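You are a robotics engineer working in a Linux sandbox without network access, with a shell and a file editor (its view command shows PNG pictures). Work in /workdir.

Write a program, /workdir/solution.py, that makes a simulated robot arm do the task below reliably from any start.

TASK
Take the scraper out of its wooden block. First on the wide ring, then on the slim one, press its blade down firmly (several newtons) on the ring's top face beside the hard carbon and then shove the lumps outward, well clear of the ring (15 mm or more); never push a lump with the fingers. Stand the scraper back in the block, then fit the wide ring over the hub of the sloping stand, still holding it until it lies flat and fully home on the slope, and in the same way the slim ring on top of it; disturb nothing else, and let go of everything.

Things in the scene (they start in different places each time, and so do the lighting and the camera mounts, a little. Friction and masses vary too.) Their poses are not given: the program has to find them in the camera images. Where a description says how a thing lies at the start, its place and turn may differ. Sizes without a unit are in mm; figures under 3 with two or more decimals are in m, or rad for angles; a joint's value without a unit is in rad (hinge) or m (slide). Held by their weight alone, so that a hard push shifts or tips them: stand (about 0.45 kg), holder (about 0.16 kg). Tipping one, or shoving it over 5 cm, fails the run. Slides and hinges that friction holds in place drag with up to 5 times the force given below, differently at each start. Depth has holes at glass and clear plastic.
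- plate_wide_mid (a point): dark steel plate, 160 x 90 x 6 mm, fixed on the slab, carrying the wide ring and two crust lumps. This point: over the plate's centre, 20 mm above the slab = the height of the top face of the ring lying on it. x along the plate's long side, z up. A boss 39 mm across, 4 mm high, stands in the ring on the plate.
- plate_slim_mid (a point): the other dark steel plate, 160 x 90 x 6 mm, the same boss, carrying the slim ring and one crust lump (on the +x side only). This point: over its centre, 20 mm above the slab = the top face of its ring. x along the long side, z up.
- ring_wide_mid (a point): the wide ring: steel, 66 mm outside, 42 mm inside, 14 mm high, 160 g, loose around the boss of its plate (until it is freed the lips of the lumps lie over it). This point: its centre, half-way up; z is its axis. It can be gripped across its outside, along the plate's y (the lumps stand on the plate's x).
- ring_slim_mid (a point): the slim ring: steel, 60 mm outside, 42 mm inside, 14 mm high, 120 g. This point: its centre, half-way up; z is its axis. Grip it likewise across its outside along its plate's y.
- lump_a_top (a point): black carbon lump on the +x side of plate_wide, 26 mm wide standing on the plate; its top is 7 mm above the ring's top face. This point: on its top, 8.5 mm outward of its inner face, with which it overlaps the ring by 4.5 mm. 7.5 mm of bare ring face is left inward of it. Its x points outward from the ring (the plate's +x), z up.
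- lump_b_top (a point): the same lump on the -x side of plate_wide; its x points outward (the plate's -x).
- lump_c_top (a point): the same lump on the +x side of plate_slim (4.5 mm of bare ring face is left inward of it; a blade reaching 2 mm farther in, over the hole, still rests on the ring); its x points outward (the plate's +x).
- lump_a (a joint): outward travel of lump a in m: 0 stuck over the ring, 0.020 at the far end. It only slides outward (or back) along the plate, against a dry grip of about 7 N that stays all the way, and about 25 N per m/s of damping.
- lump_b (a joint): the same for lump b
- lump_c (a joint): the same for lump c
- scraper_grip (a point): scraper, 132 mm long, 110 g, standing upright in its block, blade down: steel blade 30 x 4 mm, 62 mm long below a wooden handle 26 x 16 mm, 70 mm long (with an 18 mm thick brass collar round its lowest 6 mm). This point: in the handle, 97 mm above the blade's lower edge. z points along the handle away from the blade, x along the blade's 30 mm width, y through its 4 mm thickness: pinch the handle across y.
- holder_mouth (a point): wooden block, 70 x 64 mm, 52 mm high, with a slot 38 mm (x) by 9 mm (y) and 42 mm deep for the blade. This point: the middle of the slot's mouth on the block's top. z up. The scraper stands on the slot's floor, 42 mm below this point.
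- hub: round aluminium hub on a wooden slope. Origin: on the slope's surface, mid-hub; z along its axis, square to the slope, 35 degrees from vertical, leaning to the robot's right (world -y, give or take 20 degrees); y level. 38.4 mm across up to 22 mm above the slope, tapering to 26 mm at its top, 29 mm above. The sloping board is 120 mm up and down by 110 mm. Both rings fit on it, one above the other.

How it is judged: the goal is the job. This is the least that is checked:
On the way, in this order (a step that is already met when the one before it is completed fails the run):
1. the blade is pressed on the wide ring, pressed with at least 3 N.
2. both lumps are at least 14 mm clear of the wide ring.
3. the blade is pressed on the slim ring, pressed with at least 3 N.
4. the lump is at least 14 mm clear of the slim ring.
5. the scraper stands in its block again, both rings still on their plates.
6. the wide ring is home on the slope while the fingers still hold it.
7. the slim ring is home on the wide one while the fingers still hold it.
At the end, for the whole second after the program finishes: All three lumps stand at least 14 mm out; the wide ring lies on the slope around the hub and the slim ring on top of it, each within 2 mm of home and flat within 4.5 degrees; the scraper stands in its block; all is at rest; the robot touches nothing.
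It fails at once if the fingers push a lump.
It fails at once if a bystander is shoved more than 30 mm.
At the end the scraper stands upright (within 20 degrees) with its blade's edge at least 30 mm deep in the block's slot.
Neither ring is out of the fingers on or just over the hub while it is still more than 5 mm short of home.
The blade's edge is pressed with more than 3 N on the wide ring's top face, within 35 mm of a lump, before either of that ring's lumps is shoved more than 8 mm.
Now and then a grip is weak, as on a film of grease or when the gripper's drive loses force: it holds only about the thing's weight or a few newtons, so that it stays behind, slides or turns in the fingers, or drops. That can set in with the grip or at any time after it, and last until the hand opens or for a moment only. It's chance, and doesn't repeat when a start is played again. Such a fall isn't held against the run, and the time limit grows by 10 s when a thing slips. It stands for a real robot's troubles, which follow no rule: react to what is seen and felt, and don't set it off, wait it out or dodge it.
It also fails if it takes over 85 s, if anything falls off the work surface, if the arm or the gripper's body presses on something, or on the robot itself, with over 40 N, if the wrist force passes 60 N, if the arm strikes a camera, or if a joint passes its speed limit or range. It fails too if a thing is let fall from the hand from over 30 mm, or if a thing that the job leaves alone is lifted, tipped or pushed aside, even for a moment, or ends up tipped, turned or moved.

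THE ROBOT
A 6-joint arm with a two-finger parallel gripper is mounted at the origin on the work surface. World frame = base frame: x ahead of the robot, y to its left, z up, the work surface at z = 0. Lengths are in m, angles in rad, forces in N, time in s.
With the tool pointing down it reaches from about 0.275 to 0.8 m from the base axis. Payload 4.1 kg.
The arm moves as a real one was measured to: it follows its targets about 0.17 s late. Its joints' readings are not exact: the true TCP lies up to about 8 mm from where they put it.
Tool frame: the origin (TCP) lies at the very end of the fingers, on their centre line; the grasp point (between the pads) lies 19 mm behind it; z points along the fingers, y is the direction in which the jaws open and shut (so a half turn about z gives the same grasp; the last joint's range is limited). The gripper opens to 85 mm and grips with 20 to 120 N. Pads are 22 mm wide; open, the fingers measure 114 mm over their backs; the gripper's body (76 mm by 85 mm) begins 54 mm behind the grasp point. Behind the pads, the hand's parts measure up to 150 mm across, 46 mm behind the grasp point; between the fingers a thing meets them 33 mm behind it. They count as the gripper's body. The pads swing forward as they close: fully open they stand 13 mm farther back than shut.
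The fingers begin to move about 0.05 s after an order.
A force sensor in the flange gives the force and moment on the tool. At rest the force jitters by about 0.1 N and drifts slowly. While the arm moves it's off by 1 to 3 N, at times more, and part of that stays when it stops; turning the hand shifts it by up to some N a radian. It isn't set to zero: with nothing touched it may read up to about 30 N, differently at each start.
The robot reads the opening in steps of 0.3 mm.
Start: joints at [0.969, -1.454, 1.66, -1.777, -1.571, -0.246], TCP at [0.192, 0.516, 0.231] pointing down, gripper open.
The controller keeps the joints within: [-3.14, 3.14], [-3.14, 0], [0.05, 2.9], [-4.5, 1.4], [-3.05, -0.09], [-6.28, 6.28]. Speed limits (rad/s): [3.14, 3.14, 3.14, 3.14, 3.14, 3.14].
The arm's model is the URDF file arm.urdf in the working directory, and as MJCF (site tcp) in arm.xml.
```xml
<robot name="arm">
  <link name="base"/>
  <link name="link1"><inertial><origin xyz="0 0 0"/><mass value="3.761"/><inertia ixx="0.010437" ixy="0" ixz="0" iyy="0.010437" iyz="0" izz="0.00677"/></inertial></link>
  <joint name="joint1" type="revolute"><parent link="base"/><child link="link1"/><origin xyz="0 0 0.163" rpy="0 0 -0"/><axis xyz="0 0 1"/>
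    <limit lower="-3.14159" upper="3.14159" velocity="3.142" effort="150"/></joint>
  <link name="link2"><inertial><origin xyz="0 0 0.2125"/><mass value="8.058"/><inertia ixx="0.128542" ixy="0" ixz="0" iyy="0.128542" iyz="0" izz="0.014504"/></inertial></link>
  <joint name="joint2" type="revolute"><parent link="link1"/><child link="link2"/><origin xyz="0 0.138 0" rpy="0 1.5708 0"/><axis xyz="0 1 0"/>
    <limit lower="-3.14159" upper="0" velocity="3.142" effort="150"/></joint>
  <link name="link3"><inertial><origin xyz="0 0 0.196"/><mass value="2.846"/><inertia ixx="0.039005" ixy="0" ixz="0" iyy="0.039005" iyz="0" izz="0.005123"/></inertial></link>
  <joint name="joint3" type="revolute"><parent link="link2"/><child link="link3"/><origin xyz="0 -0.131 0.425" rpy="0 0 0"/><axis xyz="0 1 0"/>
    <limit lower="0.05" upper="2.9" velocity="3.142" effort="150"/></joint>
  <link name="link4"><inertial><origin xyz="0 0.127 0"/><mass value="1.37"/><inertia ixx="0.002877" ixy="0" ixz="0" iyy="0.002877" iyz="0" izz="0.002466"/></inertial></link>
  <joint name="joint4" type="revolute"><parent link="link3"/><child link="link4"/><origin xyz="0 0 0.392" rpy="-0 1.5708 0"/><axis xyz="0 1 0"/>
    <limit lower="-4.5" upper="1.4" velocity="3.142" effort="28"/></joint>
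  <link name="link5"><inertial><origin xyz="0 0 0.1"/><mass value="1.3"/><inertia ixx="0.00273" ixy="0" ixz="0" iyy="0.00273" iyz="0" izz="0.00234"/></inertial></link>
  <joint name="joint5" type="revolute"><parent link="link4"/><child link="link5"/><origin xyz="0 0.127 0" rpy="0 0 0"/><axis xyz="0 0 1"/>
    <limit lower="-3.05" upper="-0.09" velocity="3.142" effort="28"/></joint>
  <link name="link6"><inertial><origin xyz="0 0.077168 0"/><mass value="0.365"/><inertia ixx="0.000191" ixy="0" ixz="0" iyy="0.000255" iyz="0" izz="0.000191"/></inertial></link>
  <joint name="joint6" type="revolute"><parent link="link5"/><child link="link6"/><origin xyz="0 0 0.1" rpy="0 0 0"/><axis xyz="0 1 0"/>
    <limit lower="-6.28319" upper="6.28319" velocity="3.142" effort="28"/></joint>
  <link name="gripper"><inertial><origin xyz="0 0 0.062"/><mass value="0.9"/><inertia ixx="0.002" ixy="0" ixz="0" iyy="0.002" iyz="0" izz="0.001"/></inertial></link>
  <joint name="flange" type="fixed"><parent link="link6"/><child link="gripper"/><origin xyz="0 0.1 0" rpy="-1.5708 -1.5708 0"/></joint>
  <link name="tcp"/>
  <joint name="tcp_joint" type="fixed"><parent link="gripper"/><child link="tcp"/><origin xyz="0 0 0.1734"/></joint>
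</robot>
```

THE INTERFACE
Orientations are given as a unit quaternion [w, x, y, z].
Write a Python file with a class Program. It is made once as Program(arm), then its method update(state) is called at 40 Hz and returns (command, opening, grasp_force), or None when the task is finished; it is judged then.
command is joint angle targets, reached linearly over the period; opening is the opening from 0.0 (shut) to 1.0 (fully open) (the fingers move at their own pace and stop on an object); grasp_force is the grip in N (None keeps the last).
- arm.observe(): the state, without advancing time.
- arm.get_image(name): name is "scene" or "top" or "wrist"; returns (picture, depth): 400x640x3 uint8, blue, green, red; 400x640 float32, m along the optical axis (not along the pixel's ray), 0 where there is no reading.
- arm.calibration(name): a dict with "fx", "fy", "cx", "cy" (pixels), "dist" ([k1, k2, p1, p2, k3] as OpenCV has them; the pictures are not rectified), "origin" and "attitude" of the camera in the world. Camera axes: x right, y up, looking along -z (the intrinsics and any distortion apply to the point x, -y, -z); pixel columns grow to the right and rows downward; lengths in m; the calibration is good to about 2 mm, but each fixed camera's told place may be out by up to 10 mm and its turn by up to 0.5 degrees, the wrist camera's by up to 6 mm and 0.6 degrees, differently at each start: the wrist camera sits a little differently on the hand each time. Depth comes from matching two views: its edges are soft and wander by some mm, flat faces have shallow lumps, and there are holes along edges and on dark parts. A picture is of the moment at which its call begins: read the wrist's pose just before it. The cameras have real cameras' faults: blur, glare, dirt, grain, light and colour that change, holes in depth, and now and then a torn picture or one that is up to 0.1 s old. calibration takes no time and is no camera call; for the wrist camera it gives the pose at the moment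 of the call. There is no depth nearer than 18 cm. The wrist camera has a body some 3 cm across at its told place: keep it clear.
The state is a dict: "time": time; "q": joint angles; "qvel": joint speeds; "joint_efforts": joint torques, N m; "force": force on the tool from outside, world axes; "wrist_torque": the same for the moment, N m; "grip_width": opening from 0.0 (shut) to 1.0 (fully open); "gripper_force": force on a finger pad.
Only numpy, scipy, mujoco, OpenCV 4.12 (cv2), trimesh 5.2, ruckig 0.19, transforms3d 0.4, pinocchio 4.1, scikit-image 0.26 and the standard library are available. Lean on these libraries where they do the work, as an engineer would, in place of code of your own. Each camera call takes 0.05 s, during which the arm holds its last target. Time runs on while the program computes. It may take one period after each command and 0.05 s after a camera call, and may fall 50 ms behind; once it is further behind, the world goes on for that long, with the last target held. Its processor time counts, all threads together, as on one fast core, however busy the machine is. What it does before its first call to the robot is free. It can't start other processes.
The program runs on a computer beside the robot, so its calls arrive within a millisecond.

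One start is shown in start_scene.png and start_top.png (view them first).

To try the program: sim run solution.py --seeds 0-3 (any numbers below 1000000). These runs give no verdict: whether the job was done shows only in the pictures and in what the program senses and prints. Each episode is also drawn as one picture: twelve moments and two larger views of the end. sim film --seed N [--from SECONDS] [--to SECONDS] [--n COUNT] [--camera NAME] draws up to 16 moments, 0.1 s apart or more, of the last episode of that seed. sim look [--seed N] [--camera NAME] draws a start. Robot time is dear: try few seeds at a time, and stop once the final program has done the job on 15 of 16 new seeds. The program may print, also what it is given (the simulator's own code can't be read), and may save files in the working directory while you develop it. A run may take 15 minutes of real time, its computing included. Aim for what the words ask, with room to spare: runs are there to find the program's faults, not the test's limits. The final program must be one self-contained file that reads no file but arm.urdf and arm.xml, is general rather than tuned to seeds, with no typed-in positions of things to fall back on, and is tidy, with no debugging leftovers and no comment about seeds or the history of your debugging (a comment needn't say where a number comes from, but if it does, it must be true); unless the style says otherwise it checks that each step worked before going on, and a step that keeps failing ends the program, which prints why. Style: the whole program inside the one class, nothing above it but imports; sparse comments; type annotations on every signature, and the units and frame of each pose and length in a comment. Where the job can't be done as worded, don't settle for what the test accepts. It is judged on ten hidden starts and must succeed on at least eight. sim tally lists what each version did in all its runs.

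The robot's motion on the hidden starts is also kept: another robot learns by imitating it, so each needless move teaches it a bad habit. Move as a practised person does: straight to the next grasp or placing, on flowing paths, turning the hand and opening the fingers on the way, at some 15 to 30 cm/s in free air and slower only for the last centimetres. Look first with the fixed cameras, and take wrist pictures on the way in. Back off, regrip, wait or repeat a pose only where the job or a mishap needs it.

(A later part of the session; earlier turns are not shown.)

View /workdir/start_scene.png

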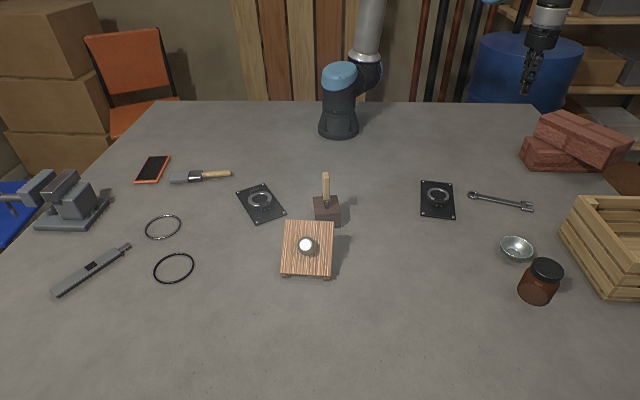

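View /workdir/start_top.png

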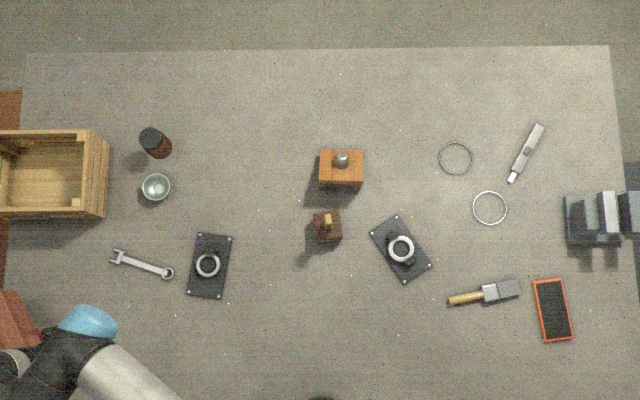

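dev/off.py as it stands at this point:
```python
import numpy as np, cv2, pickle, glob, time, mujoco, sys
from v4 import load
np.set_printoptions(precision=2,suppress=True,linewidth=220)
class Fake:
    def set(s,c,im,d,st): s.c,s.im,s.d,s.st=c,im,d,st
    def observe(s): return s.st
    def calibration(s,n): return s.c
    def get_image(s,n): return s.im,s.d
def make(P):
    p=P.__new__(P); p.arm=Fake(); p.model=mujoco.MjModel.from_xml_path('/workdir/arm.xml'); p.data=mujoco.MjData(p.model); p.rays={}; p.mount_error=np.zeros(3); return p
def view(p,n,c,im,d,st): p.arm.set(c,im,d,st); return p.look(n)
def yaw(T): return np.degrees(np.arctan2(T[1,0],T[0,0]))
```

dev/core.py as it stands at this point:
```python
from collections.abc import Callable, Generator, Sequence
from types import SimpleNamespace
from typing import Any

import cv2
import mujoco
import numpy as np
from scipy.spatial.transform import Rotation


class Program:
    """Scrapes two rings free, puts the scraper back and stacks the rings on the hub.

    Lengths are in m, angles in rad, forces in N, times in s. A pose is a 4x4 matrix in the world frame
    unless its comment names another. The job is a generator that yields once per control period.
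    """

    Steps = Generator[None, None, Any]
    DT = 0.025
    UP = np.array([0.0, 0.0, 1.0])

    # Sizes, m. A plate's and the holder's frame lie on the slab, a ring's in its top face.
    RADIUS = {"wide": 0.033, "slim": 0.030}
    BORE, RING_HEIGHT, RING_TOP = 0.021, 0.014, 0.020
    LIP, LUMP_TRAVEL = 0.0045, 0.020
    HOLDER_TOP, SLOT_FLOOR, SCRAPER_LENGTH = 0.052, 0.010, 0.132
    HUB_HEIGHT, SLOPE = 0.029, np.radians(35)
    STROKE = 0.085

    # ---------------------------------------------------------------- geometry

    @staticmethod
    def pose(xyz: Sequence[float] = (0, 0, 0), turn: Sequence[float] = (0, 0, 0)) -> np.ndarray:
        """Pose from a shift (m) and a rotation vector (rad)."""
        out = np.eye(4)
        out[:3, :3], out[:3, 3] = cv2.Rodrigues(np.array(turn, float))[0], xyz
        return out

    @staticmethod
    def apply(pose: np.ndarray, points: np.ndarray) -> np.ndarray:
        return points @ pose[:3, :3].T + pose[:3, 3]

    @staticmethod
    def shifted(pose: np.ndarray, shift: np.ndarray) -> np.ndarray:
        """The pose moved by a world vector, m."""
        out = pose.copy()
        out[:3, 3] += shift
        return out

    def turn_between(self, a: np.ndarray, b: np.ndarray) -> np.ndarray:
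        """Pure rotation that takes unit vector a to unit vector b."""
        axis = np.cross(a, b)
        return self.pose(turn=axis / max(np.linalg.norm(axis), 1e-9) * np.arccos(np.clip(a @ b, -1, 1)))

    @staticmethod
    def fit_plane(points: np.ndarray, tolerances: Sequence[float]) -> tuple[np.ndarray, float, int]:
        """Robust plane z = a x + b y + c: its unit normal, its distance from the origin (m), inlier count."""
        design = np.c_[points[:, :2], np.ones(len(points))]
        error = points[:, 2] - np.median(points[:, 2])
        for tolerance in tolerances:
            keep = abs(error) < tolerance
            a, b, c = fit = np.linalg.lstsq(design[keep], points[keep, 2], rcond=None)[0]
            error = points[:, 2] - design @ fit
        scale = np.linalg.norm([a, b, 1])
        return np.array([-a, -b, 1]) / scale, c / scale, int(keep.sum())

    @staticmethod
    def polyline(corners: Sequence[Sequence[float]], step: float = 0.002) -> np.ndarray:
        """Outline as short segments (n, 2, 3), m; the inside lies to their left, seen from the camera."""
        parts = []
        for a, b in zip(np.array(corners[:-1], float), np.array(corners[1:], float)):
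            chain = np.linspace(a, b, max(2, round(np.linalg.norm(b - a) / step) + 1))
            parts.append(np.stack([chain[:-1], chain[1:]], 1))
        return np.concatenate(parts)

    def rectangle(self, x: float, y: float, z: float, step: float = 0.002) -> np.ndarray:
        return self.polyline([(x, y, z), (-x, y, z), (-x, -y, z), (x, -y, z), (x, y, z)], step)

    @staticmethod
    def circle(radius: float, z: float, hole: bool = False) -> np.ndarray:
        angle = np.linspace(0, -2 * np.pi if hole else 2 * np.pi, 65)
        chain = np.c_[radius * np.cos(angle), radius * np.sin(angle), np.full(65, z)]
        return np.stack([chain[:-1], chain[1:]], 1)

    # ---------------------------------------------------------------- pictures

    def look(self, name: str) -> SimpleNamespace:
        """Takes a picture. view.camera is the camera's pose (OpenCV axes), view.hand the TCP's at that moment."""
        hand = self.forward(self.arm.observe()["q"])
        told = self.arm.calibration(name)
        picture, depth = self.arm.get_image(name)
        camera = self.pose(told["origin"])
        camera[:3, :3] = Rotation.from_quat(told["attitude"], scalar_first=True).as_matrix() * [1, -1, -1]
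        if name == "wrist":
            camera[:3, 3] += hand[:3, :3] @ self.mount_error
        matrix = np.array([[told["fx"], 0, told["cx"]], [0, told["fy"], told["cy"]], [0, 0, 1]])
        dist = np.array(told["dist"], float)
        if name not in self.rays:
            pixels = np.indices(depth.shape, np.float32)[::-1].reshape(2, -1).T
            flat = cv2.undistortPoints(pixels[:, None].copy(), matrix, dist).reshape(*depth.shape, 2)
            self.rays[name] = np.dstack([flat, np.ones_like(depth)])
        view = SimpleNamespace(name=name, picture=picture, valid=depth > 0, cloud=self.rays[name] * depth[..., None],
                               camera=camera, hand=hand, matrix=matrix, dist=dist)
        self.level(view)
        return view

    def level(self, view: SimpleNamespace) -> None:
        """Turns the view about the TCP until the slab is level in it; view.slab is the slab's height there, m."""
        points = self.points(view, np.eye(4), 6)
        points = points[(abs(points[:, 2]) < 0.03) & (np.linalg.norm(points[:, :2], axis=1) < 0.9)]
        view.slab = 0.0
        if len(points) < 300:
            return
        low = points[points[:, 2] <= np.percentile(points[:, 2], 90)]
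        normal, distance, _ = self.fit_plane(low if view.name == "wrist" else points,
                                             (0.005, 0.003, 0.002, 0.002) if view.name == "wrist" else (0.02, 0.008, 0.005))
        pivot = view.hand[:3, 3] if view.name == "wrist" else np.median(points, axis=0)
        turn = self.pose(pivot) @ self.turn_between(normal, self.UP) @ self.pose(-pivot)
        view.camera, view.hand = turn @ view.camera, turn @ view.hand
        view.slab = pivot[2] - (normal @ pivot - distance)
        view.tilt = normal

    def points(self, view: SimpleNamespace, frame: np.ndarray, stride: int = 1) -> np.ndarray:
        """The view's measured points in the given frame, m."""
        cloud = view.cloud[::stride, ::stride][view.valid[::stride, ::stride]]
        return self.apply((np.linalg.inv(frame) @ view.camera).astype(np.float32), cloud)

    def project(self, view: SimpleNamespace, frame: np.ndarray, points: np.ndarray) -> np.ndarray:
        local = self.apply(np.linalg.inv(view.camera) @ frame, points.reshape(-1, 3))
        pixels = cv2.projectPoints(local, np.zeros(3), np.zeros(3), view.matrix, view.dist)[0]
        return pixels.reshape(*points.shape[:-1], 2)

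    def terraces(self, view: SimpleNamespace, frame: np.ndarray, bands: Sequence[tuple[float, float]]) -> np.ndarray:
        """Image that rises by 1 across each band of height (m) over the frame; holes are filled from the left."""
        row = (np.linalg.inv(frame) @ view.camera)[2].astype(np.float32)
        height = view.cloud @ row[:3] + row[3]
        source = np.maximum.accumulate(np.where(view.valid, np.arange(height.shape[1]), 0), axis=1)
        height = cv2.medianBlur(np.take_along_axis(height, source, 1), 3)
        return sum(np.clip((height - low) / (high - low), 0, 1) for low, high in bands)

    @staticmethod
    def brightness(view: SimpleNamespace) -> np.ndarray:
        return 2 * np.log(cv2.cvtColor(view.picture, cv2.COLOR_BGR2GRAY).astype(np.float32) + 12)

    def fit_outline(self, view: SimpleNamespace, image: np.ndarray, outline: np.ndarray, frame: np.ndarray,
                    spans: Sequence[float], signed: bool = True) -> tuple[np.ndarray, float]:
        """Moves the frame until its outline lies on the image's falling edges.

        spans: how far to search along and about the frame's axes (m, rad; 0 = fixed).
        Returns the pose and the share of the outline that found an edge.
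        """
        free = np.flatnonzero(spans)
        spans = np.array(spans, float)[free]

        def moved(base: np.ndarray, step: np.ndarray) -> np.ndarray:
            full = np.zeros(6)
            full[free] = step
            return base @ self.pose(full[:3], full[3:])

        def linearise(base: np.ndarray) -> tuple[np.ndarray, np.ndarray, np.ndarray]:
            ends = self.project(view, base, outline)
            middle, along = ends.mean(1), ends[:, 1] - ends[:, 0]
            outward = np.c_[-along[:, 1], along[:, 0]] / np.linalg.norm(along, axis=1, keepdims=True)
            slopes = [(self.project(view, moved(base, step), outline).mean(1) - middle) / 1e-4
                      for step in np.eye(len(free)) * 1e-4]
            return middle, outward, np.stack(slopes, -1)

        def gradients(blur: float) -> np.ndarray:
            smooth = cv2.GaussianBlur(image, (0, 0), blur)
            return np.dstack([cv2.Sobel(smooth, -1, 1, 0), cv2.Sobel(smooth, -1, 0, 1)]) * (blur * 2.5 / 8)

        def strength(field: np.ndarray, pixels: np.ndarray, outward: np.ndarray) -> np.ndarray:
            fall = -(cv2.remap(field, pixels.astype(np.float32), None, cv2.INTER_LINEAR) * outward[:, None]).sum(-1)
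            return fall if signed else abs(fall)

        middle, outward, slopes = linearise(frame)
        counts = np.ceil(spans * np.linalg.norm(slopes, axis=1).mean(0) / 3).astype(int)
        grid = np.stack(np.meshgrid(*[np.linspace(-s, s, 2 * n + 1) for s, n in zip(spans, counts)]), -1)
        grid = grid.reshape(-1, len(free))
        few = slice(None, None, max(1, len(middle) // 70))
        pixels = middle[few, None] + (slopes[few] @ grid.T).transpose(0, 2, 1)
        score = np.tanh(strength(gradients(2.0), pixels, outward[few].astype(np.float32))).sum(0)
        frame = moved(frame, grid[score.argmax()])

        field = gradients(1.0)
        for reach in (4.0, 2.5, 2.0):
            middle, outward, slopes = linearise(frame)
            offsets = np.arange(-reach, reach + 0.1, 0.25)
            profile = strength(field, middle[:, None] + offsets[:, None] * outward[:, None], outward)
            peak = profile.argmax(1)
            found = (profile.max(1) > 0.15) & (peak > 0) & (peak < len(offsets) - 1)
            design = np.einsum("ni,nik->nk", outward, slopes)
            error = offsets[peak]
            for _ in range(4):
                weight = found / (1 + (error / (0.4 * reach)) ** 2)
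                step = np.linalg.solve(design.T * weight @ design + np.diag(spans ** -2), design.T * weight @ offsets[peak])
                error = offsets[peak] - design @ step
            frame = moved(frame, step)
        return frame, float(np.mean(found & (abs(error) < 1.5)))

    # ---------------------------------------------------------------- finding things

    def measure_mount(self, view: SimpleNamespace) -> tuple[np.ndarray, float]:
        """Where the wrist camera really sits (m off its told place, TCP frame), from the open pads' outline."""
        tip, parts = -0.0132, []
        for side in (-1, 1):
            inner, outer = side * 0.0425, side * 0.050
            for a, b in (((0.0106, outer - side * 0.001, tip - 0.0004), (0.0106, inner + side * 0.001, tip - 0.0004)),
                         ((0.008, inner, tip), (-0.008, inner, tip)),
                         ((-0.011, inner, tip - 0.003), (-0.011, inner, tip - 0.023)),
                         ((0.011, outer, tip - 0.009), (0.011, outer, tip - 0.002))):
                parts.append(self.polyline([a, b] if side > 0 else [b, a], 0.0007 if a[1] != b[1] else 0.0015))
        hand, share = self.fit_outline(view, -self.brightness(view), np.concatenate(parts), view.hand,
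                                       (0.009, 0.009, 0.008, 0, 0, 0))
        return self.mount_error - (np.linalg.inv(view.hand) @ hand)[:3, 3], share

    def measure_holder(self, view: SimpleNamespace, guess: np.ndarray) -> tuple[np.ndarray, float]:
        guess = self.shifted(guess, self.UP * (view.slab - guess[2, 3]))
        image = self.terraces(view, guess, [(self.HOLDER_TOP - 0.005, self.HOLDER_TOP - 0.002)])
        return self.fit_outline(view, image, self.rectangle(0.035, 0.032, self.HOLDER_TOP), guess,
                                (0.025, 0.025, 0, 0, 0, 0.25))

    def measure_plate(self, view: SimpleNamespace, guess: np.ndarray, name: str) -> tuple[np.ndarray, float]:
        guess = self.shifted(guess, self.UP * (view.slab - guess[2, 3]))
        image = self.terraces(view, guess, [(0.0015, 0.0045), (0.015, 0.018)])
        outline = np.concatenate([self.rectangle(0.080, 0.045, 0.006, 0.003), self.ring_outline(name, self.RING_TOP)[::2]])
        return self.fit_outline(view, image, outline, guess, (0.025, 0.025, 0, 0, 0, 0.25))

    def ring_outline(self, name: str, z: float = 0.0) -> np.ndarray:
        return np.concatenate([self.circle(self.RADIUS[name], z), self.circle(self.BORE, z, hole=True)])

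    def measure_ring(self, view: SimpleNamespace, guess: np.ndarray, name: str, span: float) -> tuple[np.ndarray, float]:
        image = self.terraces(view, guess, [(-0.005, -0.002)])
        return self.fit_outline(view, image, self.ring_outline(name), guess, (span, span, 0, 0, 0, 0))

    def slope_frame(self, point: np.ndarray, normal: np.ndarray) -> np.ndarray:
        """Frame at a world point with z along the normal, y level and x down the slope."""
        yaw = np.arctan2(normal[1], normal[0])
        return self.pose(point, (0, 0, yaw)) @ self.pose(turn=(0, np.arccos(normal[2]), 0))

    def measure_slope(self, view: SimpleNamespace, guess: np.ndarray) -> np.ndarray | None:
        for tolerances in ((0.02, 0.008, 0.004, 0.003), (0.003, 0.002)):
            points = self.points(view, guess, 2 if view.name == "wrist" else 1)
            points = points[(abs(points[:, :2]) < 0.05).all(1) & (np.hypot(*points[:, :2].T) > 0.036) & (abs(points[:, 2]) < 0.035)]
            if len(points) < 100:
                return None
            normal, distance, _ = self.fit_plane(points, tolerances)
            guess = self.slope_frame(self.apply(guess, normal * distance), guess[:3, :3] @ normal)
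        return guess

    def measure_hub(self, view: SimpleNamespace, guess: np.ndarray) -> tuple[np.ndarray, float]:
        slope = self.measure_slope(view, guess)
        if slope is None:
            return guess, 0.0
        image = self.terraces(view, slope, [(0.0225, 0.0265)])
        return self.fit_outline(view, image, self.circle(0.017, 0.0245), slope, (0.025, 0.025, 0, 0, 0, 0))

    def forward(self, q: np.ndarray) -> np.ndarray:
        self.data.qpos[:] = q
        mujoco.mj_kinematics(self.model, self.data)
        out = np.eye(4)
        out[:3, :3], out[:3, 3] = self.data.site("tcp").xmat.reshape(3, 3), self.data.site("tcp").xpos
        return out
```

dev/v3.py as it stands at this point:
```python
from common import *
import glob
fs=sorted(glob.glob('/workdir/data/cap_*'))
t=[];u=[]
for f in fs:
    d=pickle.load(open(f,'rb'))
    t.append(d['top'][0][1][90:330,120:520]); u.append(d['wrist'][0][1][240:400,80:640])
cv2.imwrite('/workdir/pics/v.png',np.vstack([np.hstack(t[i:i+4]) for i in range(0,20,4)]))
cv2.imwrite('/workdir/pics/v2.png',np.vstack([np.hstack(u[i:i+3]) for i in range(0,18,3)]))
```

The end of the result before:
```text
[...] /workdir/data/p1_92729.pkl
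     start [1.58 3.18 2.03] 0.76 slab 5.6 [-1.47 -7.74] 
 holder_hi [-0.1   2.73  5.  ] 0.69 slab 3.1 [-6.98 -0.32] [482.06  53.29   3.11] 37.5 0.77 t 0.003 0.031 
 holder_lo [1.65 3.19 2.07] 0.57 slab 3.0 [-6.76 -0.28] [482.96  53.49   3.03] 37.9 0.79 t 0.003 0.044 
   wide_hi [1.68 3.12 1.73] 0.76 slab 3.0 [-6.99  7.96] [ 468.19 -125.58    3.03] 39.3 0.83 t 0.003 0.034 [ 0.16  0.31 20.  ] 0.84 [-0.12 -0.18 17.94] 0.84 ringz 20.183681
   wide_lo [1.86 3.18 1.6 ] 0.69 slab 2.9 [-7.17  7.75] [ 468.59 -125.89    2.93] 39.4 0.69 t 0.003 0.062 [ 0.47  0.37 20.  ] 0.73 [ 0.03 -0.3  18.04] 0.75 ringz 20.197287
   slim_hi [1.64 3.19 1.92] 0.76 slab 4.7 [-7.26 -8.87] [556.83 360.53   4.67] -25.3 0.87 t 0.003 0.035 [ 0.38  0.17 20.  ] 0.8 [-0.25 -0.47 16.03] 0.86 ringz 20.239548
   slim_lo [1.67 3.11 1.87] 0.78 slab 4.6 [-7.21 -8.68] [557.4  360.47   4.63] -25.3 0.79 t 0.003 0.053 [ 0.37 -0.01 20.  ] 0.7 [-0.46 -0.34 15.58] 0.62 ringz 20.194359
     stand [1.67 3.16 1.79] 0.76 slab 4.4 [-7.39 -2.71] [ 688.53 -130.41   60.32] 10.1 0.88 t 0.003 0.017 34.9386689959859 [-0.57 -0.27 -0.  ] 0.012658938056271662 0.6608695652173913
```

```bash
cd /workdir; python3 - <<'E'
s=open('dev/core.py').read()
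s=s[:s.index('    def forward(self')]
s=s.replace('''        hand = self.forward(self.arm.observe()["q"])
''','''        q = self.arm.observe()["q"]
''').replace('''        if name == "wrist":
            camera[:3, 3] += hand[:3, :3] @ self.mount_error
''','''        hand = self.forward(q)
        if name == "wrist":
            camera = hand @ self.pose(self.mount_error) @ np.linalg.inv(self.forward(q - self.DROOP)) @ camera
''').replace("        view.tilt = normal\n","")
s=s.replace('''    STROKE = 0.085
''','''    STROKE = 0.085
    DROOP = np.array([0, 0.005, 0.004, 0, 0, 0])  # rad by which the loaded joints hang below their readings
    FLIP = np.diag([1.0, -1.0, -1.0, 1.0])  # turns a thing's frame (z up) into the tool's (z down)
    GRIP_HEIGHT = 0.084  # m from the blade's edge up to the TCP
    LEAN = np.radians(15)  # the hand leans back to take a ring, which keeps the slope within reach
    CELL, MAP_CORNER, MAP_SIZE = 0.004, np.array([0.14, -0.58]), (195, 290)  # height map: m, world m, cells

    class Mishap(Exception):
        """A step did not work."""

    def __init__(self, arm: Any) -> None:
        self.model = mujoco.MjModel.from_xml_path("arm.xml")
        self.data = mujoco.MjData(self.model)
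        self.arm = arm
        self.state = arm.observe()
        self.target = np.array(self.state["q"], float)
        self.base = self.forward(self.target)  # TCP pose to which the running strokes are added
        self.strokes: list[SimpleNamespace] = []
        self.clock = 0.0
        self.opening, self.grip_force = self.STROKE, 60.0
        self.mount_error = np.zeros(3)  # m, TCP frame
        self.rays: dict[str, np.ndarray] = {}
        self.found: dict[str, np.ndarray] = {}
        self.heights = np.zeros(self.MAP_SIZE, np.float32)
        self.forces: list[np.ndarray] = []
        self.steps = self.job()

    def update(self, state: dict[str, Any]) -> tuple[np.ndarray, float, float] | None:
        self.state = state
        self.forces.append(np.r_[state["force"], state["wrist_torque"]])
        try:
            next(self.steps)
        except StopIteration:
            return None
        except self.Mishap as mishap:
            print(f"Giving up: {mishap}")
            return None
        self.clock += self.DT
        while self.strokes and self.strokes[0].end <= self.clock:
            self.base = self.planned(np.inf, 1)
            self.strokes.pop(0)
        self.target = self.inverse(self.planned(self.clock), self.target)
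        return self.target.copy(), self.opening / self.STROKE, self.grip_force

    def note(self, *a: Any) -> None:
        pass
''')
s+='''    def relief(self, name: str, x: np.ndarray, y: np.ndarray) -> tuple[np.ndarray, np.ndarray]:
        """A thing's rough heights (m) at places in its own frame, and the mask of where they apply."""
        height, r = np.zeros_like(x), np.hypot(x, y)
        if name == "holder":
            half = (0.035, 0.032)
            height[(abs(x) < half[0]) & (abs(y) < half[1])] = self.HOLDER_TOP
            height[(abs(x) < 0.013) & (abs(y) < 0.008)] = 0.11
        elif name == "hub":
            half = (0.060 * np.cos(self.SLOPE), 0.055)
            height = np.where((abs(x) < half[0]) & (abs(y) < half[1]), 0.058 - x * np.tan(self.SLOPE), 0)
        else:
            half, radius = (0.080, 0.045), self.RADIUS[name]
            height[(abs(x) < half[0]) & (abs(y) < half[1])] = 0.006
            height[r < self.BORE] = 0.010
            height[(r > self.BORE) & (r < radius)] = self.RING_TOP
            out = (abs(x) if name == "wide" else x) - radius
            height[(out > -self.LIP) & (out < 0.016) & (abs(y) < 0.013)] = self.RING_TOP + 0.007
        return height, (abs(x) < half[0] + 0.01) & (abs(y) < half[1] + 0.01)

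    def height_map(self, views: Sequence[SimpleNamespace]) -> np.ndarray:
        points = np.concatenate([self.points(view, self.pose((0, 0, view.slab))) for view in views])
        cells = np.round((points[:, :2] - self.MAP_CORNER) / self.CELL).astype(int)
        keep = ((cells >= 0) & (cells < self.MAP_SIZE)).all(1) & (points[:, 2] < 0.16)
        index = np.ravel_multi_index(cells[keep].T, self.MAP_SIZE)
        sums = [np.bincount(index, weights, np.prod(self.MAP_SIZE)).reshape(self.MAP_SIZE).astype(np.float32)
                for weights in (points[keep, 2], None)]
        total, count = (cv2.GaussianBlur(s, (0, 0), 0.7) + 0.01 * cv2.GaussianBlur(s, (0, 0), 3) for s in sums)
        return total / np.maximum(count, 1e-4)

    def match_relief(self, heights: np.ndarray, name: str) -> tuple[np.ndarray, float]:
        """Best pose of a thing in the height map, and its relative squared error."""
        reach = 26
        x, y = np.indices((2 * reach + 1,) * 2) * self.CELL - reach * self.CELL
        best, where = (np.inf, np.eye(4)), np.zeros(2, int)
        for step in (30, 6):
            for yaw in np.radians(np.arange(0, 180 if name in ("wide", "holder") else 360, step)):
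                shape, mask = self.relief(name, x * np.cos(yaw) + y * np.sin(yaw), y * np.cos(yaw) - x * np.sin(yaw))
                shape = cv2.GaussianBlur(shape, (0, 0), 0.9).astype(np.float32)
                error = cv2.matchTemplate(heights, shape, cv2.TM_SQDIFF, mask=mask.astype(np.float32))
                error /= (shape[mask] ** 2).sum()
                cell = np.array(np.unravel_index(error.argmin(), error.shape))
                if error.min() < best[0]:
                    xy = self.MAP_CORNER + (where + cell + reach) * self.CELL
                    best, best_cell = (error.min(), self.pose((*xy, 0), (0, 0, yaw))), cell
            if step == 30:
                where = np.maximum(best_cell - 4, 0)
                heights = heights[where[0]:where[0] + 2 * reach + 9, where[1]:where[1] + 2 * reach + 9]
        return best[1], float(best[0])

    def survey(self) -> None:
        """Finds the stand, the holder and both plates with the top camera."""
        views = [self.look("top") for _ in range(2)]
        self.heights = self.height_map(views)
        heights = np.clip(self.heights, -0.01, 0.11)
        for name in ("hub", "holder", "wide", "slim"):
            frame, error = self.match_relief(heights, name)
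            self.note(name, frame[:2, 3], error)
            if error > 0.25:
                raise self.Mishap(f"the top camera does not show the {name}")
            cv2.circle(heights, self.cell(frame[:3, 3])[::-1].tolist(), 11, 0, -1)
            frame[2, 3] = views[0].slab
            if name == "hub":
                frame = self.measure_slope(views[0], frame @ self.pose((0, 0, 0.058), (0, self.SLOPE, 0)))
                if frame is None:
                    raise self.Mishap("the top camera does not show the slope")
            elif name in self.RADIUS:
                fitted, share = self.fit_outline(views[0], -self.brightness(views[0]), self.rectangle(0.080, 0.045, 0.006, 0.005),
                                                 frame, (0.008, 0.008, 0, 0, 0, 0.2))
                self.note(name, (np.linalg.inv(frame) @ fitted)[:2], share)
                frame = fitted if share > 0.6 else frame
            self.found[name] = self.shifted(frame, -self.UP * views[0].slab)

    def cell(self, points: np.ndarray) -> np.ndarray:
        return np.clip(np.round((points[..., :2] - self.MAP_CORNER) / self.CELL), 0, np.subtract(self.MAP_SIZE, 1)).astype(int)

    # ---------------------------------------------------------------- moving

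    def forward(self, q: np.ndarray) -> np.ndarray:
        self.data.qpos[:] = q + self.DROOP
        mujoco.mj_kinematics(self.model, self.data)
        out = np.eye(4)
        out[:3, :3], out[:3, 3] = self.data.site("tcp").xmat.reshape(3, 3), self.data.site("tcp").xpos
        return out

    def inverse(self, goal: np.ndarray, start: np.ndarray) -> np.ndarray:
        q, jacobian = start.copy(), np.zeros((6, 6))
        for _ in range(4):
            error = np.concatenate(self.difference(self.forward(q), goal))
            mujoco.mj_comPos(self.model, self.data)
            mujoco.mj_jacSite(self.model, self.data, jacobian[:3], jacobian[3:], self.data.site("tcp").id)
            q += jacobian.T @ np.linalg.solve(jacobian @ jacobian.T + 1e-4 * np.eye(6), error)
            q = np.clip(q, self.model.jnt_range[:, 0] + 0.05, self.model.jnt_range[:, 1] - 0.1)
        return start + (q - start) / max(1.0, abs(q - start).max() / (2.6 * self.DT))

    @staticmethod
    def difference(a: np.ndarray, b: np.ndarray) -> tuple[np.ndarray, np.ndarray]:
        """World shift (m) and rotation vector (rad) from pose a to pose b."""
        return b[:3, 3] - a[:3, 3], Rotation.from_matrix(b[:3, :3] @ a[:3, :3].T).as_rotvec()

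    def hand(self) -> np.ndarray:
        return self.forward(self.state["q"])

    def stroke(self, shift: np.ndarray, turn: np.ndarray, speed: float) -> SimpleNamespace:
        """A smooth straight move (m, rad, world axes) that starts now. Overlapping strokes add up and so blend."""
        length, angle = np.linalg.norm(shift), np.linalg.norm(turn)
        ramp = np.clip(max(np.sqrt(length / 0.6), np.sqrt(angle / 3)), 0.12, 0.45)
        ramp = min(ramp, max(0.2, speed / 0.5, np.sqrt(angle / 3)))
        span = max(ramp, length / speed, angle / 1.4)
        return SimpleNamespace(shift=shift, turn=turn, ramp=ramp, span=span, end=self.clock + span + ramp)

    @staticmethod
    def progress(stroke: SimpleNamespace, time: Any) -> Any:
        def run_up(t: Any) -> Any:
            u = np.clip(t / stroke.ramp, 0, 1)
            return stroke.ramp * (u ** 3 - u ** 4 / 2) + np.maximum(t - stroke.ramp, 0)

        elapsed = np.minimum(time - stroke.end, 0) + stroke.span + stroke.ramp
        return (run_up(elapsed) - run_up(elapsed - stroke.span)) / stroke.span

    def planned(self, time: float = np.inf, count: int | None = None) -> np.ndarray:
        out = self.base.copy()
        for stroke in self.strokes[:count]:
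            share = self.progress(stroke, time)
            out[:3, 3] += share * stroke.shift
            out[:3, :3] = cv2.Rodrigues(share * stroke.turn)[0] @ out[:3, :3]
        return out

    def begin(self, goal: np.ndarray, speed: float) -> SimpleNamespace:
        self.strokes.append(self.stroke(*self.difference(self.planned(), goal), speed))
        return self.strokes[-1]

    def until(self, time: float) -> Steps:
        while self.clock < time - 1e-6:
            yield

    def move(self, goal: np.ndarray, speed: float, blend: float = 1.0) -> Steps:
        """Moves straight to a TCP pose; returns when `blend` of the slowing down is left for the next move."""
        stroke = self.begin(goal, speed)
        yield from self.until(stroke.end - blend * stroke.ramp)

    def halt(self, pose: np.ndarray) -> None:
        self.base, self.strokes = pose.copy(), []

    def travel(self, goal: np.ndarray, hang: float, radius: float) -> Steps:
        """Arcs over whatever is in the way to a TCP pose, and returns while still coming down to it.

        hang, radius: how far the hand and its load reach below and around the TCP, m.
        """
        size = 2 * round(radius / self.CELL) + 1
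        floor = cv2.dilate(self.heights, cv2.getStructuringElement(cv2.MORPH_ELLIPSE, (size, size))) + hang + 0.015
        start = self.planned()
        shift, turn = self.difference(start, goal)
        shift[2] = 0
        line = start[:3, 3] + np.linspace(0, 1, 100)[:, None] * shift
        needed = floor[tuple(self.cell(line).T)]
        low = max(goal[2, 3], needed[-1] + 0.001)
        top = max(needed.max() + 0.008, start[2, 3], low + 0.01)
        rise = self.stroke(self.UP * (top - start[2, 3]), np.zeros(3), 0.2)
        cross = self.stroke(shift, turn, 0.28)
        fall = self.stroke(self.UP * (low - top), np.zeros(3), 0.16)
        times = self.clock + np.arange(0, 8, self.DT)
        ongoing = start[2, 3] + sum((self.progress(s, times) - 1) * s.shift[2] for s in self.strokes)

        def collides(strokes: Sequence[SimpleNamespace]) -> bool:
            share = self.progress(cross, times)
            z = ongoing + sum(self.progress(s, times) * s.shift[2] for s in strokes)
            away = share * (np.linalg.norm(shift) + 0.03 * np.linalg.norm(turn)) > 0.001
            return bool((away & (z < needed[np.round(share * 99).astype(int)])).any())

        while collides([rise]) and cross.end - cross.span - cross.ramp < rise.end + 1:
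            cross.end += self.DT
        fall.end = max(cross.end + 0.15, rise.end + fall.span)
        while collides([rise, fall]) and fall.end - fall.span - fall.ramp < cross.end:
            fall.end += self.DT
        self.strokes += [rise, cross, fall]
        yield from self.until(max(cross.end - 0.15, fall.end - fall.ramp))

    def sight(self, what: str, low: np.ndarray, measure: Callable[[SimpleNamespace], tuple[np.ndarray, float]]) -> Steps:
        """Measures a pose on the way straight down to the TCP pose `low`, until two pictures agree."""
        drop = self.planned()[2, 3] - low[2, 3]
        stroke = self.begin(low, float(np.clip(drop, 0.05, 0.15)))
        yield from self.until(self.clock + 0.25)
        seen: list[np.ndarray] = []
        for _ in range(8):
            frame, share = measure(self.look("wrist"))
            self.note(what, frame[:3, 3] * 1000, np.degrees(np.arctan2(frame[1, 0], frame[0, 0])), share)
            if share > 0.45:
                for other in seen:
                    if np.linalg.norm(frame[:2, 3] - other[:2, 3]) < 0.0012:
                        # A late picture was taken from higher up and so shows things too low.
                        frame[2, 3] = max(frame[2, 3], other[2, 3])
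                        return frame
                seen.append(frame)
            yield from self.until(self.clock + 0.1)
        raise self.Mishap(f"the wrist camera does not show the {what}")

    def wrench(self, count: int = 2) -> np.ndarray:
        """Mean of the last force and moment readings: N and N m, world axes, not zeroed."""
        return np.mean(self.forces[-count:], axis=0)

    def width(self) -> float:
        return self.state["grip_width"] * self.STROKE

    def close(self, force: float) -> Steps:
        self.opening, self.grip_force = 0.0, force
        widths = []
        while len(widths) < 8 or (widths[-5] - widths[-1] > 0.0002 and len(widths) < 80):
            widths.append(self.width())
            yield
        self.note("closed", self.width(), self.state["gripper_force"])

    def release(self, opening: float) -> Steps:
        self.opening, held, deadline = opening, self.width(), self.clock + 1.0
        while self.width() < min(held + 0.005, opening - 0.001) and self.clock < deadline:
            yield

    def creep(self, velocity: np.ndarray) -> None:
        self.base[:3, 3] += velocity * self.DT

    # ---------------------------------------------------------------- the job

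    def facing(self, frame: np.ndarray, heading: np.ndarray) -> np.ndarray:
        """The frame, or its half turn about z, whichever has its x nearer the world direction."""
        return frame if frame[:3, 0] @ heading >= 0 else frame @ self.pose(turn=(0, 0, np.pi))

    def take_scraper(self) -> Steps:
        holder = self.facing(self.found["holder"], np.array([1.0, 0, 0]))
        over = lambda z: holder @ self.pose((0, 0, z)) @ self.FLIP
        self.opening = 0.06
        yield from self.travel(over(0.21), 0.005, 0.06)
        seen = yield from self.sight("holder", over(0.15), lambda view: self.measure_holder(view, holder))
        offset = (seen - holder)[:3, 3]
        self.found = {name: self.shifted(frame, offset) for name, frame in self.found.items()}
        holder = self.found["holder"] = seen
        self.opening = 0.04
        yield from self.move(over(self.SLOT_FLOOR + self.GRIP_HEIGHT), 0.1, 0.0)
        yield from self.close(120.0)
        self.blade = self.FLIP @ self.pose((0, 0, -self.GRIP_HEIGHT))  # the blade's edge in the TCP frame
        self.mark_scraper(self.HOLDER_TOP)

    def mark_scraper(self, height: float) -> None:
        centre = self.cell(self.found["holder"][:3, 3])[::-1].tolist()
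        cv2.circle(self.heights, centre, 9, self.HOLDER_TOP, -1)
        cv2.circle(self.heights, centre, 5, height, -1)

    def press(self, goal: np.ndarray) -> Steps:
        """Lowers the blade until it presses; goal is the TCP pose at which it should just touch."""
        yield from self.move(self.shifted(goal, self.UP * 0.002), 0.08, 0.3)
        zero = self.wrench(4)
        while (self.wrench(1) - zero)[2] < 3:
            if self.hand()[2, 3] < goal[2, 3] - 0.005:
                raise self.Mishap("the blade did not meet the ring")
            self.creep(-self.UP * 0.008)
            yield
        self.note("touch", (self.hand() - goal)[:3, 3] * 1000, (self.planned(self.clock) - goal)[:3, 3] * 1000)
        self.base[2, 3] += self.hand()[2, 3] - 0.0004 - self.planned()[2, 3]
        for _ in range(24):
            self.creep(-self.UP * np.clip(0.0002 * (9 - (self.wrench() - zero)[2]), -0.003, 0.003))
            yield
        self.note("pressed", (self.wrench() - zero), (self.hand() - goal)[:3, 3] * 1000)
        return zero

    def shove(self, plate: np.ndarray, name: str, side: int, zero: np.ndarray) -> Steps:
        outward = plate[:3, 0] * side
        end = self.RADIUS[name] - self.LIP - 0.002 + self.LUMP_TRAVEL
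        drag = []
        while True:
            left = end - ((self.hand() @ self.blade)[:3, 3] - plate[:3, 3]) @ outward
            push = -(self.wrench() - zero)[:3] @ outward
            if left > 0.002:
                drag.append(push)
            elif push > max(drag[-8:]) + 10 or left < -0.012:
                break
            if push > 45:
                break
            self.creep(outward * (0.025 if left > 0.005 else 0.008))
            yield
        self.note("shoved", left * 1000, push, drag[-8:])
        self.halt(self.planned(self.clock))

    def scrape(self, name: str) -> Steps:
        plate = self.found[name]
        sides = [1, -1] if name == "wide" else [1]
        across = self.facing(plate @ self.pose(turn=(0, 0, np.pi / 2)), self.planned()[:3, 0])
        turn = np.linalg.inv(plate) @ across
        stance = self.RADIUS[name] - self.LIP - 0.006

        def at(side: int, z: float) -> np.ndarray:
            return plate @ self.pose((side * stance, 0, self.RING_TOP + z)) @ turn @ np.linalg.inv(self.blade)

        yield from self.travel(at(1, 0.065), self.GRIP_HEIGHT, 0.03)
        plate = self.found[name] = yield from self.sight(f"{name} plate", at(1, 0.022), lambda view: self.measure_plate(view, plate, name))
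        for side in sides:
            if side != sides[0]:
                yield from self.move(at(side, 0.006), 0.15, 0.7)
            zero = yield from self.press(at(side, 0))
            self.look("wrist")
            yield from self.shove(plate, name, side, zero)
            yield from self.move(self.shifted(self.planned(), self.UP * 0.005 - plate[:3, 0] * side * 0.008), 0.1)
        yield from self.move(self.shifted(self.planned(), self.UP * 0.03), 0.1, 0)
        self.look("wrist")

    def return_scraper(self) -> Steps:
        holder = self.found["holder"]
        at = lambda z: holder @ self.pose((0, 0, z)) @ np.linalg.inv(self.blade)
        yield from self.travel(at(self.HOLDER_TOP + 0.05), self.GRIP_HEIGHT, 0.03)
        holder = self.found["holder"] = yield from self.sight("holder", at(self.HOLDER_TOP + 0.015), lambda view: self.measure_holder(view, holder))
        yield from self.move(at(self.HOLDER_TOP + 0.004), 0.06)
        yield from self.move(at(self.SLOT_FLOOR + 0.001), 0.06, 0)
        yield from self.until(self.clock + 0.1)
        yield from self.release(0.05)
        self.mark_scraper(self.SLOT_FLOOR + self.SCRAPER_LENGTH)

    def ring_grip(self, name: str) -> np.ndarray:
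        """TCP pose in a ring's frame: the fingertips end 9 mm under its top face."""
        swing = 0.0572 - np.sqrt(0.0575 ** 2 - (self.RADIUS[name] - 0.0055) ** 2)
        return self.pose((0.001, 0, -0.009), (0, -self.LEAN, 0)) @ self.FLIP @ self.pose((0, 0, swing))

    def fit_ring(self, name: str) -> Steps:
        ring = self.facing(self.found[name], np.array([1.0, 0, 0])) @ self.pose((0, 0, self.RING_TOP))
        grip = self.ring_grip(name)
        over = lambda z: ring @ self.pose((0, 0, z)) @ grip
        self.opening = 2 * self.RADIUS[name] + 0.014
        yield from self.travel(over(0.09), 0.005, 0.06)

        def measure(view: SimpleNamespace) -> tuple[np.ndarray, float]:
            return self.measure_ring(view, self.shifted(ring, self.UP * (view.slab + self.RING_TOP - ring[2, 3])), name, 0.012)

        ring = yield from self.sight(f"{name} ring", over(0.035), measure)
        yield from self.move(over(0), 0.07, 0)
        yield from self.close(60.0)
        self.look("wrist")
        hub = self.found["hub"]
        home = self.RING_HEIGHT * (1 if name == "wide" else 2)
        at = lambda x, z: hub @ self.pose((x, 0, z)) @ grip
        yield from self.travel(at(-0.075, 0.125), 0.012, 0.06)
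        hub = self.found["hub"] = yield from self.sight("hub", self.shifted(at(-0.075, 0.125), -self.UP * 0.04), lambda view: self.measure_hub(view, hub))
        yield from self.move(at(0, 0.058), 0.12, 0.8)
        yield from self.move(at(0, home + 0.002), 0.05, 0.3)
        zero = self.wrench(4)
        axis = hub[:3, 2]
        while (self.wrench(2) - zero)[:3] @ axis < 2.5 and (self.hand() - at(0, home))[:3, 3] @ axis > -0.004:
            self.creep(-axis * 0.006)
            yield
        self.note("seated", (self.hand() - at(0, home))[:3, 3] @ hub[:3, :3] * 1000, self.wrench() - zero)
        self.halt(self.hand())
        yield from self.until(self.clock + 0.3)
        self.look("wrist")
        yield from self.release(2 * self.RADIUS[name] + 0.014)
        yield from self.move(at(0, home + 0.06), 0.15, 0)
        self.look("wrist")

    def job(self) -> Steps:
        self.survey()
        self.mark_scraper(self.SLOT_FLOOR + self.SCRAPER_LENGTH)
        self.mount_error, share = self.measure_mount(self.look("wrist"))
        self.note("mount", self.mount_error * 1000, share)
        yield from self.take_scraper()
        for name in self.RADIUS:
            yield from self.scrape(name)
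        yield from self.return_scraper()
        for name in self.RADIUS:
            yield from self.fit_ring(name)
'''
open('solution.py','w').write(s)
E
cat > dev/wrap.txt <<'E'

import pickle as _pk
_Base = Program
class Program(_Base):
    def __init__(self, arm):
        np.set_printoptions(precision=2, suppress=True, linewidth=200)
        tag='%05d'%int(abs(arm.calibration('top')['origin'][0])*1e6%1e5); print('tag',tag)
        self._f=f=open('/workdir/data/r_%s.pkl'%tag,'wb')
        class A:
            observe=staticmethod(arm.observe); calibration=staticmethod(arm.calibration)
            @staticmethod
            def get_image(n):
                c=arm.calibration(n); st=arm.observe(); im,d=arm.get_image(n); _pk.dump(('i',st['time'],n,c,im,d,st),f); return im,d
        super().__init__(A)
    def note(self,*a):
        print('%.2f'%self.state['time'],*[np.round(x,3) if isinstance(x,(float,np.floating,list)) else x for x in a])
    def update(self,st):
        r=super().update(st)
        if r is not None: _pk.dump(('s',st,r[0],r[1]),self._f)
        self._f.flush(); return r
E
cat > dev/go.sh <<'E'
cd /workdir; cat solution.py dev/wrap.txt $2 > dev/logged.py; sim run dev/logged.py --seeds $1
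E
cat > dev/t2.py <<'E'
from off import *
sys.path.insert(0,'/workdir')
from solution import Program
p=make(Program); p.note=lambda *a: print(a[0],*[np.round(x,3).ravel() for x in a[1:]],end=' | ') if a[1].ndim==1 else print(np.round([np.degrees(a[1][1,0]),a[2]],2),end=' ')
for f in sorted(glob.glob('/workdir/data/cap_*')):
    d=pickle.load(open(f,'rb')); p.found={}; p.arm.set(*d['top'][0],d['state']); t=time.time(); p.survey(); print(p.found['hub'][2,2:],round(time.time()-t,2))
E
cd dev; OMP_NUM_THREADS=1 python3 t2.py
```

```text
hub [0.7  0.02] [0.07] | holder [ 0.55 -0.1 ] [0.06] | wide [ 0.54 -0.29] [0.05] | [-0.74  0.98] slim [0.46 0.11] [0.07] | [3.05 1.  ] [0.82 0.06] 0.37
hub [0.7 0.1] [0.07] | holder [0.47 0.12] [0.04] | wide [0.52 0.24] [0.06] | [2.91 0.97] slim [ 0.41 -0.13] [0.07] | [0.55 0.97] [0.84 0.06] 0.34
hub [0.7  0.12] [0.07] | holder [0.49 0.06] [0.04] | wide [ 0.52 -0.3 ] [0.07] | [-1.  1.] slim [0.55 0.31] [0.08] | [-2.75  1.  ] [0.8  0.06] 0.33
hub [0.68 0.02] [0.07] | holder [ 0.55 -0.07] [0.04] | wide [0.58 0.26] [0.04] | [-2.43  0.94] slim [ 0.52 -0.2 ] [0.05] | [-3.24  1.  ] [0.82 0.06] 0.33
hub [0.72 0.01] [0.08] | holder [0.51 0.06] [0.04] | wide [ 0.47 -0.29] [0.07] | [1.54 1.  ] slim [0.47 0.26] [0.07] | [-1.45  0.97] [0.83 0.06] 0.33
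hub [ 0.68 -0.12] [0.08] | holder [0.48 0.07] [0.04] | wide [ 0.46 -0.11] [0.09] | [-3.3  1. ] slim [0.54 0.37] [0.06] | [-1.76  1.  ] [0.83 0.06] 0.33
hub [ 0.68 -0.06] [0.07] | holder [0.47 0.08] [0.04] | wide [ 0.37 -0.3 ] [0.05] | [-0.81  0.93] slim [0.53 0.34] [0.08] | [-3.56  1.  ] [0.81 0.06] 0.33
hub [0.62 0.06] [0.05] | holder [0.48 0.09] [0.02] | wide [ 0.53 -0.17] [0.05] | [-1.77  1.  ] slim [0.5  0.24] [0.09] | [0.46 1.  ] [0.81 0.06] 0.33
hub [ 0.68 -0.  ] [0.07] | holder [ 0.46 -0.04] [0.02] | wide [0.48 0.26] [0.05] | [-0.92  1.  ] slim [ 0.49 -0.16] [0.06] | [-0.08  0.93] [0.82 0.06] 0.33
hub [0.7  0.12] [0.06] | holder [ 0.58 -0.1 ] [0.09] | wide [ 0.53 -0.34] [0.07] | [2.76 1.  ] slim [0.38 0.3 ] [0.05] | [0.45 0.99] [0.83 0.06] 0.33
hub [ 0.71 -0.05] [0.08] | holder [0.59 0.11] [0.05] | wide [ 0.48 -0.18] [0.05] | [-1.85  0.99] slim [0.61 0.26] [0.07] | [-4.13  1.  ] [0.81 0.06] 0.32
hub [ 0.64 -0.08] [0.06] | holder [ 0.44 -0.12] [0.04] | wide [0.43 0.19] [0.04] | [3.36 0.99] slim [ 0.44 -0.32] [0.07] | [-1.36  0.99] [0.82 0.06] 0.32
hub [0.72 0.08] [0.07] | holder [ 0.5  -0.04] [0.03] | wide [ 0.44 -0.19] [0.05] | [1.4 1. ] slim [0.43 0.2 ] [0.07] | [0.44 0.6 ] [0.82 0.06] 0.31
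hub [0.6  0.09] [0.05] | holder [0.47 0.01] [0.03] | wide [0.58 0.27] [0.05] | [3.31 1.  ] slim [ 0.6  -0.18] [0.07] | [0.38 0.97] [0.82 0.06] 0.32
hub [0.64 0.11] [0.06] | holder [ 0.49 -0.06] [0.04] | wide [ 0.58 -0.26] [0.05] | [-3.05  0.85] slim [0.51 0.34] [0.06] | [1.13 0.99] [0.83 0.06] 0.32
hub [0.64 0.01] [0.06] | holder [0.42 0.05] [0.03] | wide [0.56 0.22] [0.05] | [-4.13  0.99] slim [ 0.51 -0.19] [0.06] | [-0.88  1.  ] [0.82 0.06] 0.33
hub [ 0.69 -0.1 ] [0.07] | holder [0.55 0.08] [0.05] | wide [0.46 0.18] [0.06] | [4.35 1.  ] slim [ 0.52 -0.23] [0.06] | [-1.52  0.97] [0.81 0.06] 0.32
hub [ 0.6  -0.07] [0.06] | holder [ 0.42 -0.06] [0.04] | wide [ 0.51 -0.24] [0.06] | [1.39 0.99] slim [0.52 0.15] [0.05] | [2.71 0.93] [0.81 0.06] 0.32
hub [ 0.62 -0.12] [0.06] | holder [0.59 0.11] [0.07] | wide [0.48 0.31] [0.06] | [2.2 1. ] slim [ 0.43 -0.15] [0.05] | [-2.84  1.  ] [0.82 0.06] 0.31
hub [ 0.58 -0.09] [0.06] | holder [ 0.42 -0.09] [0.05] | wide [0.54 0.1 ] [0.06] | [1.09 0.97] slim [ 0.37 -0.28] [0.07] | [1.25 0.92] [0.84 0.06] 0.32
```

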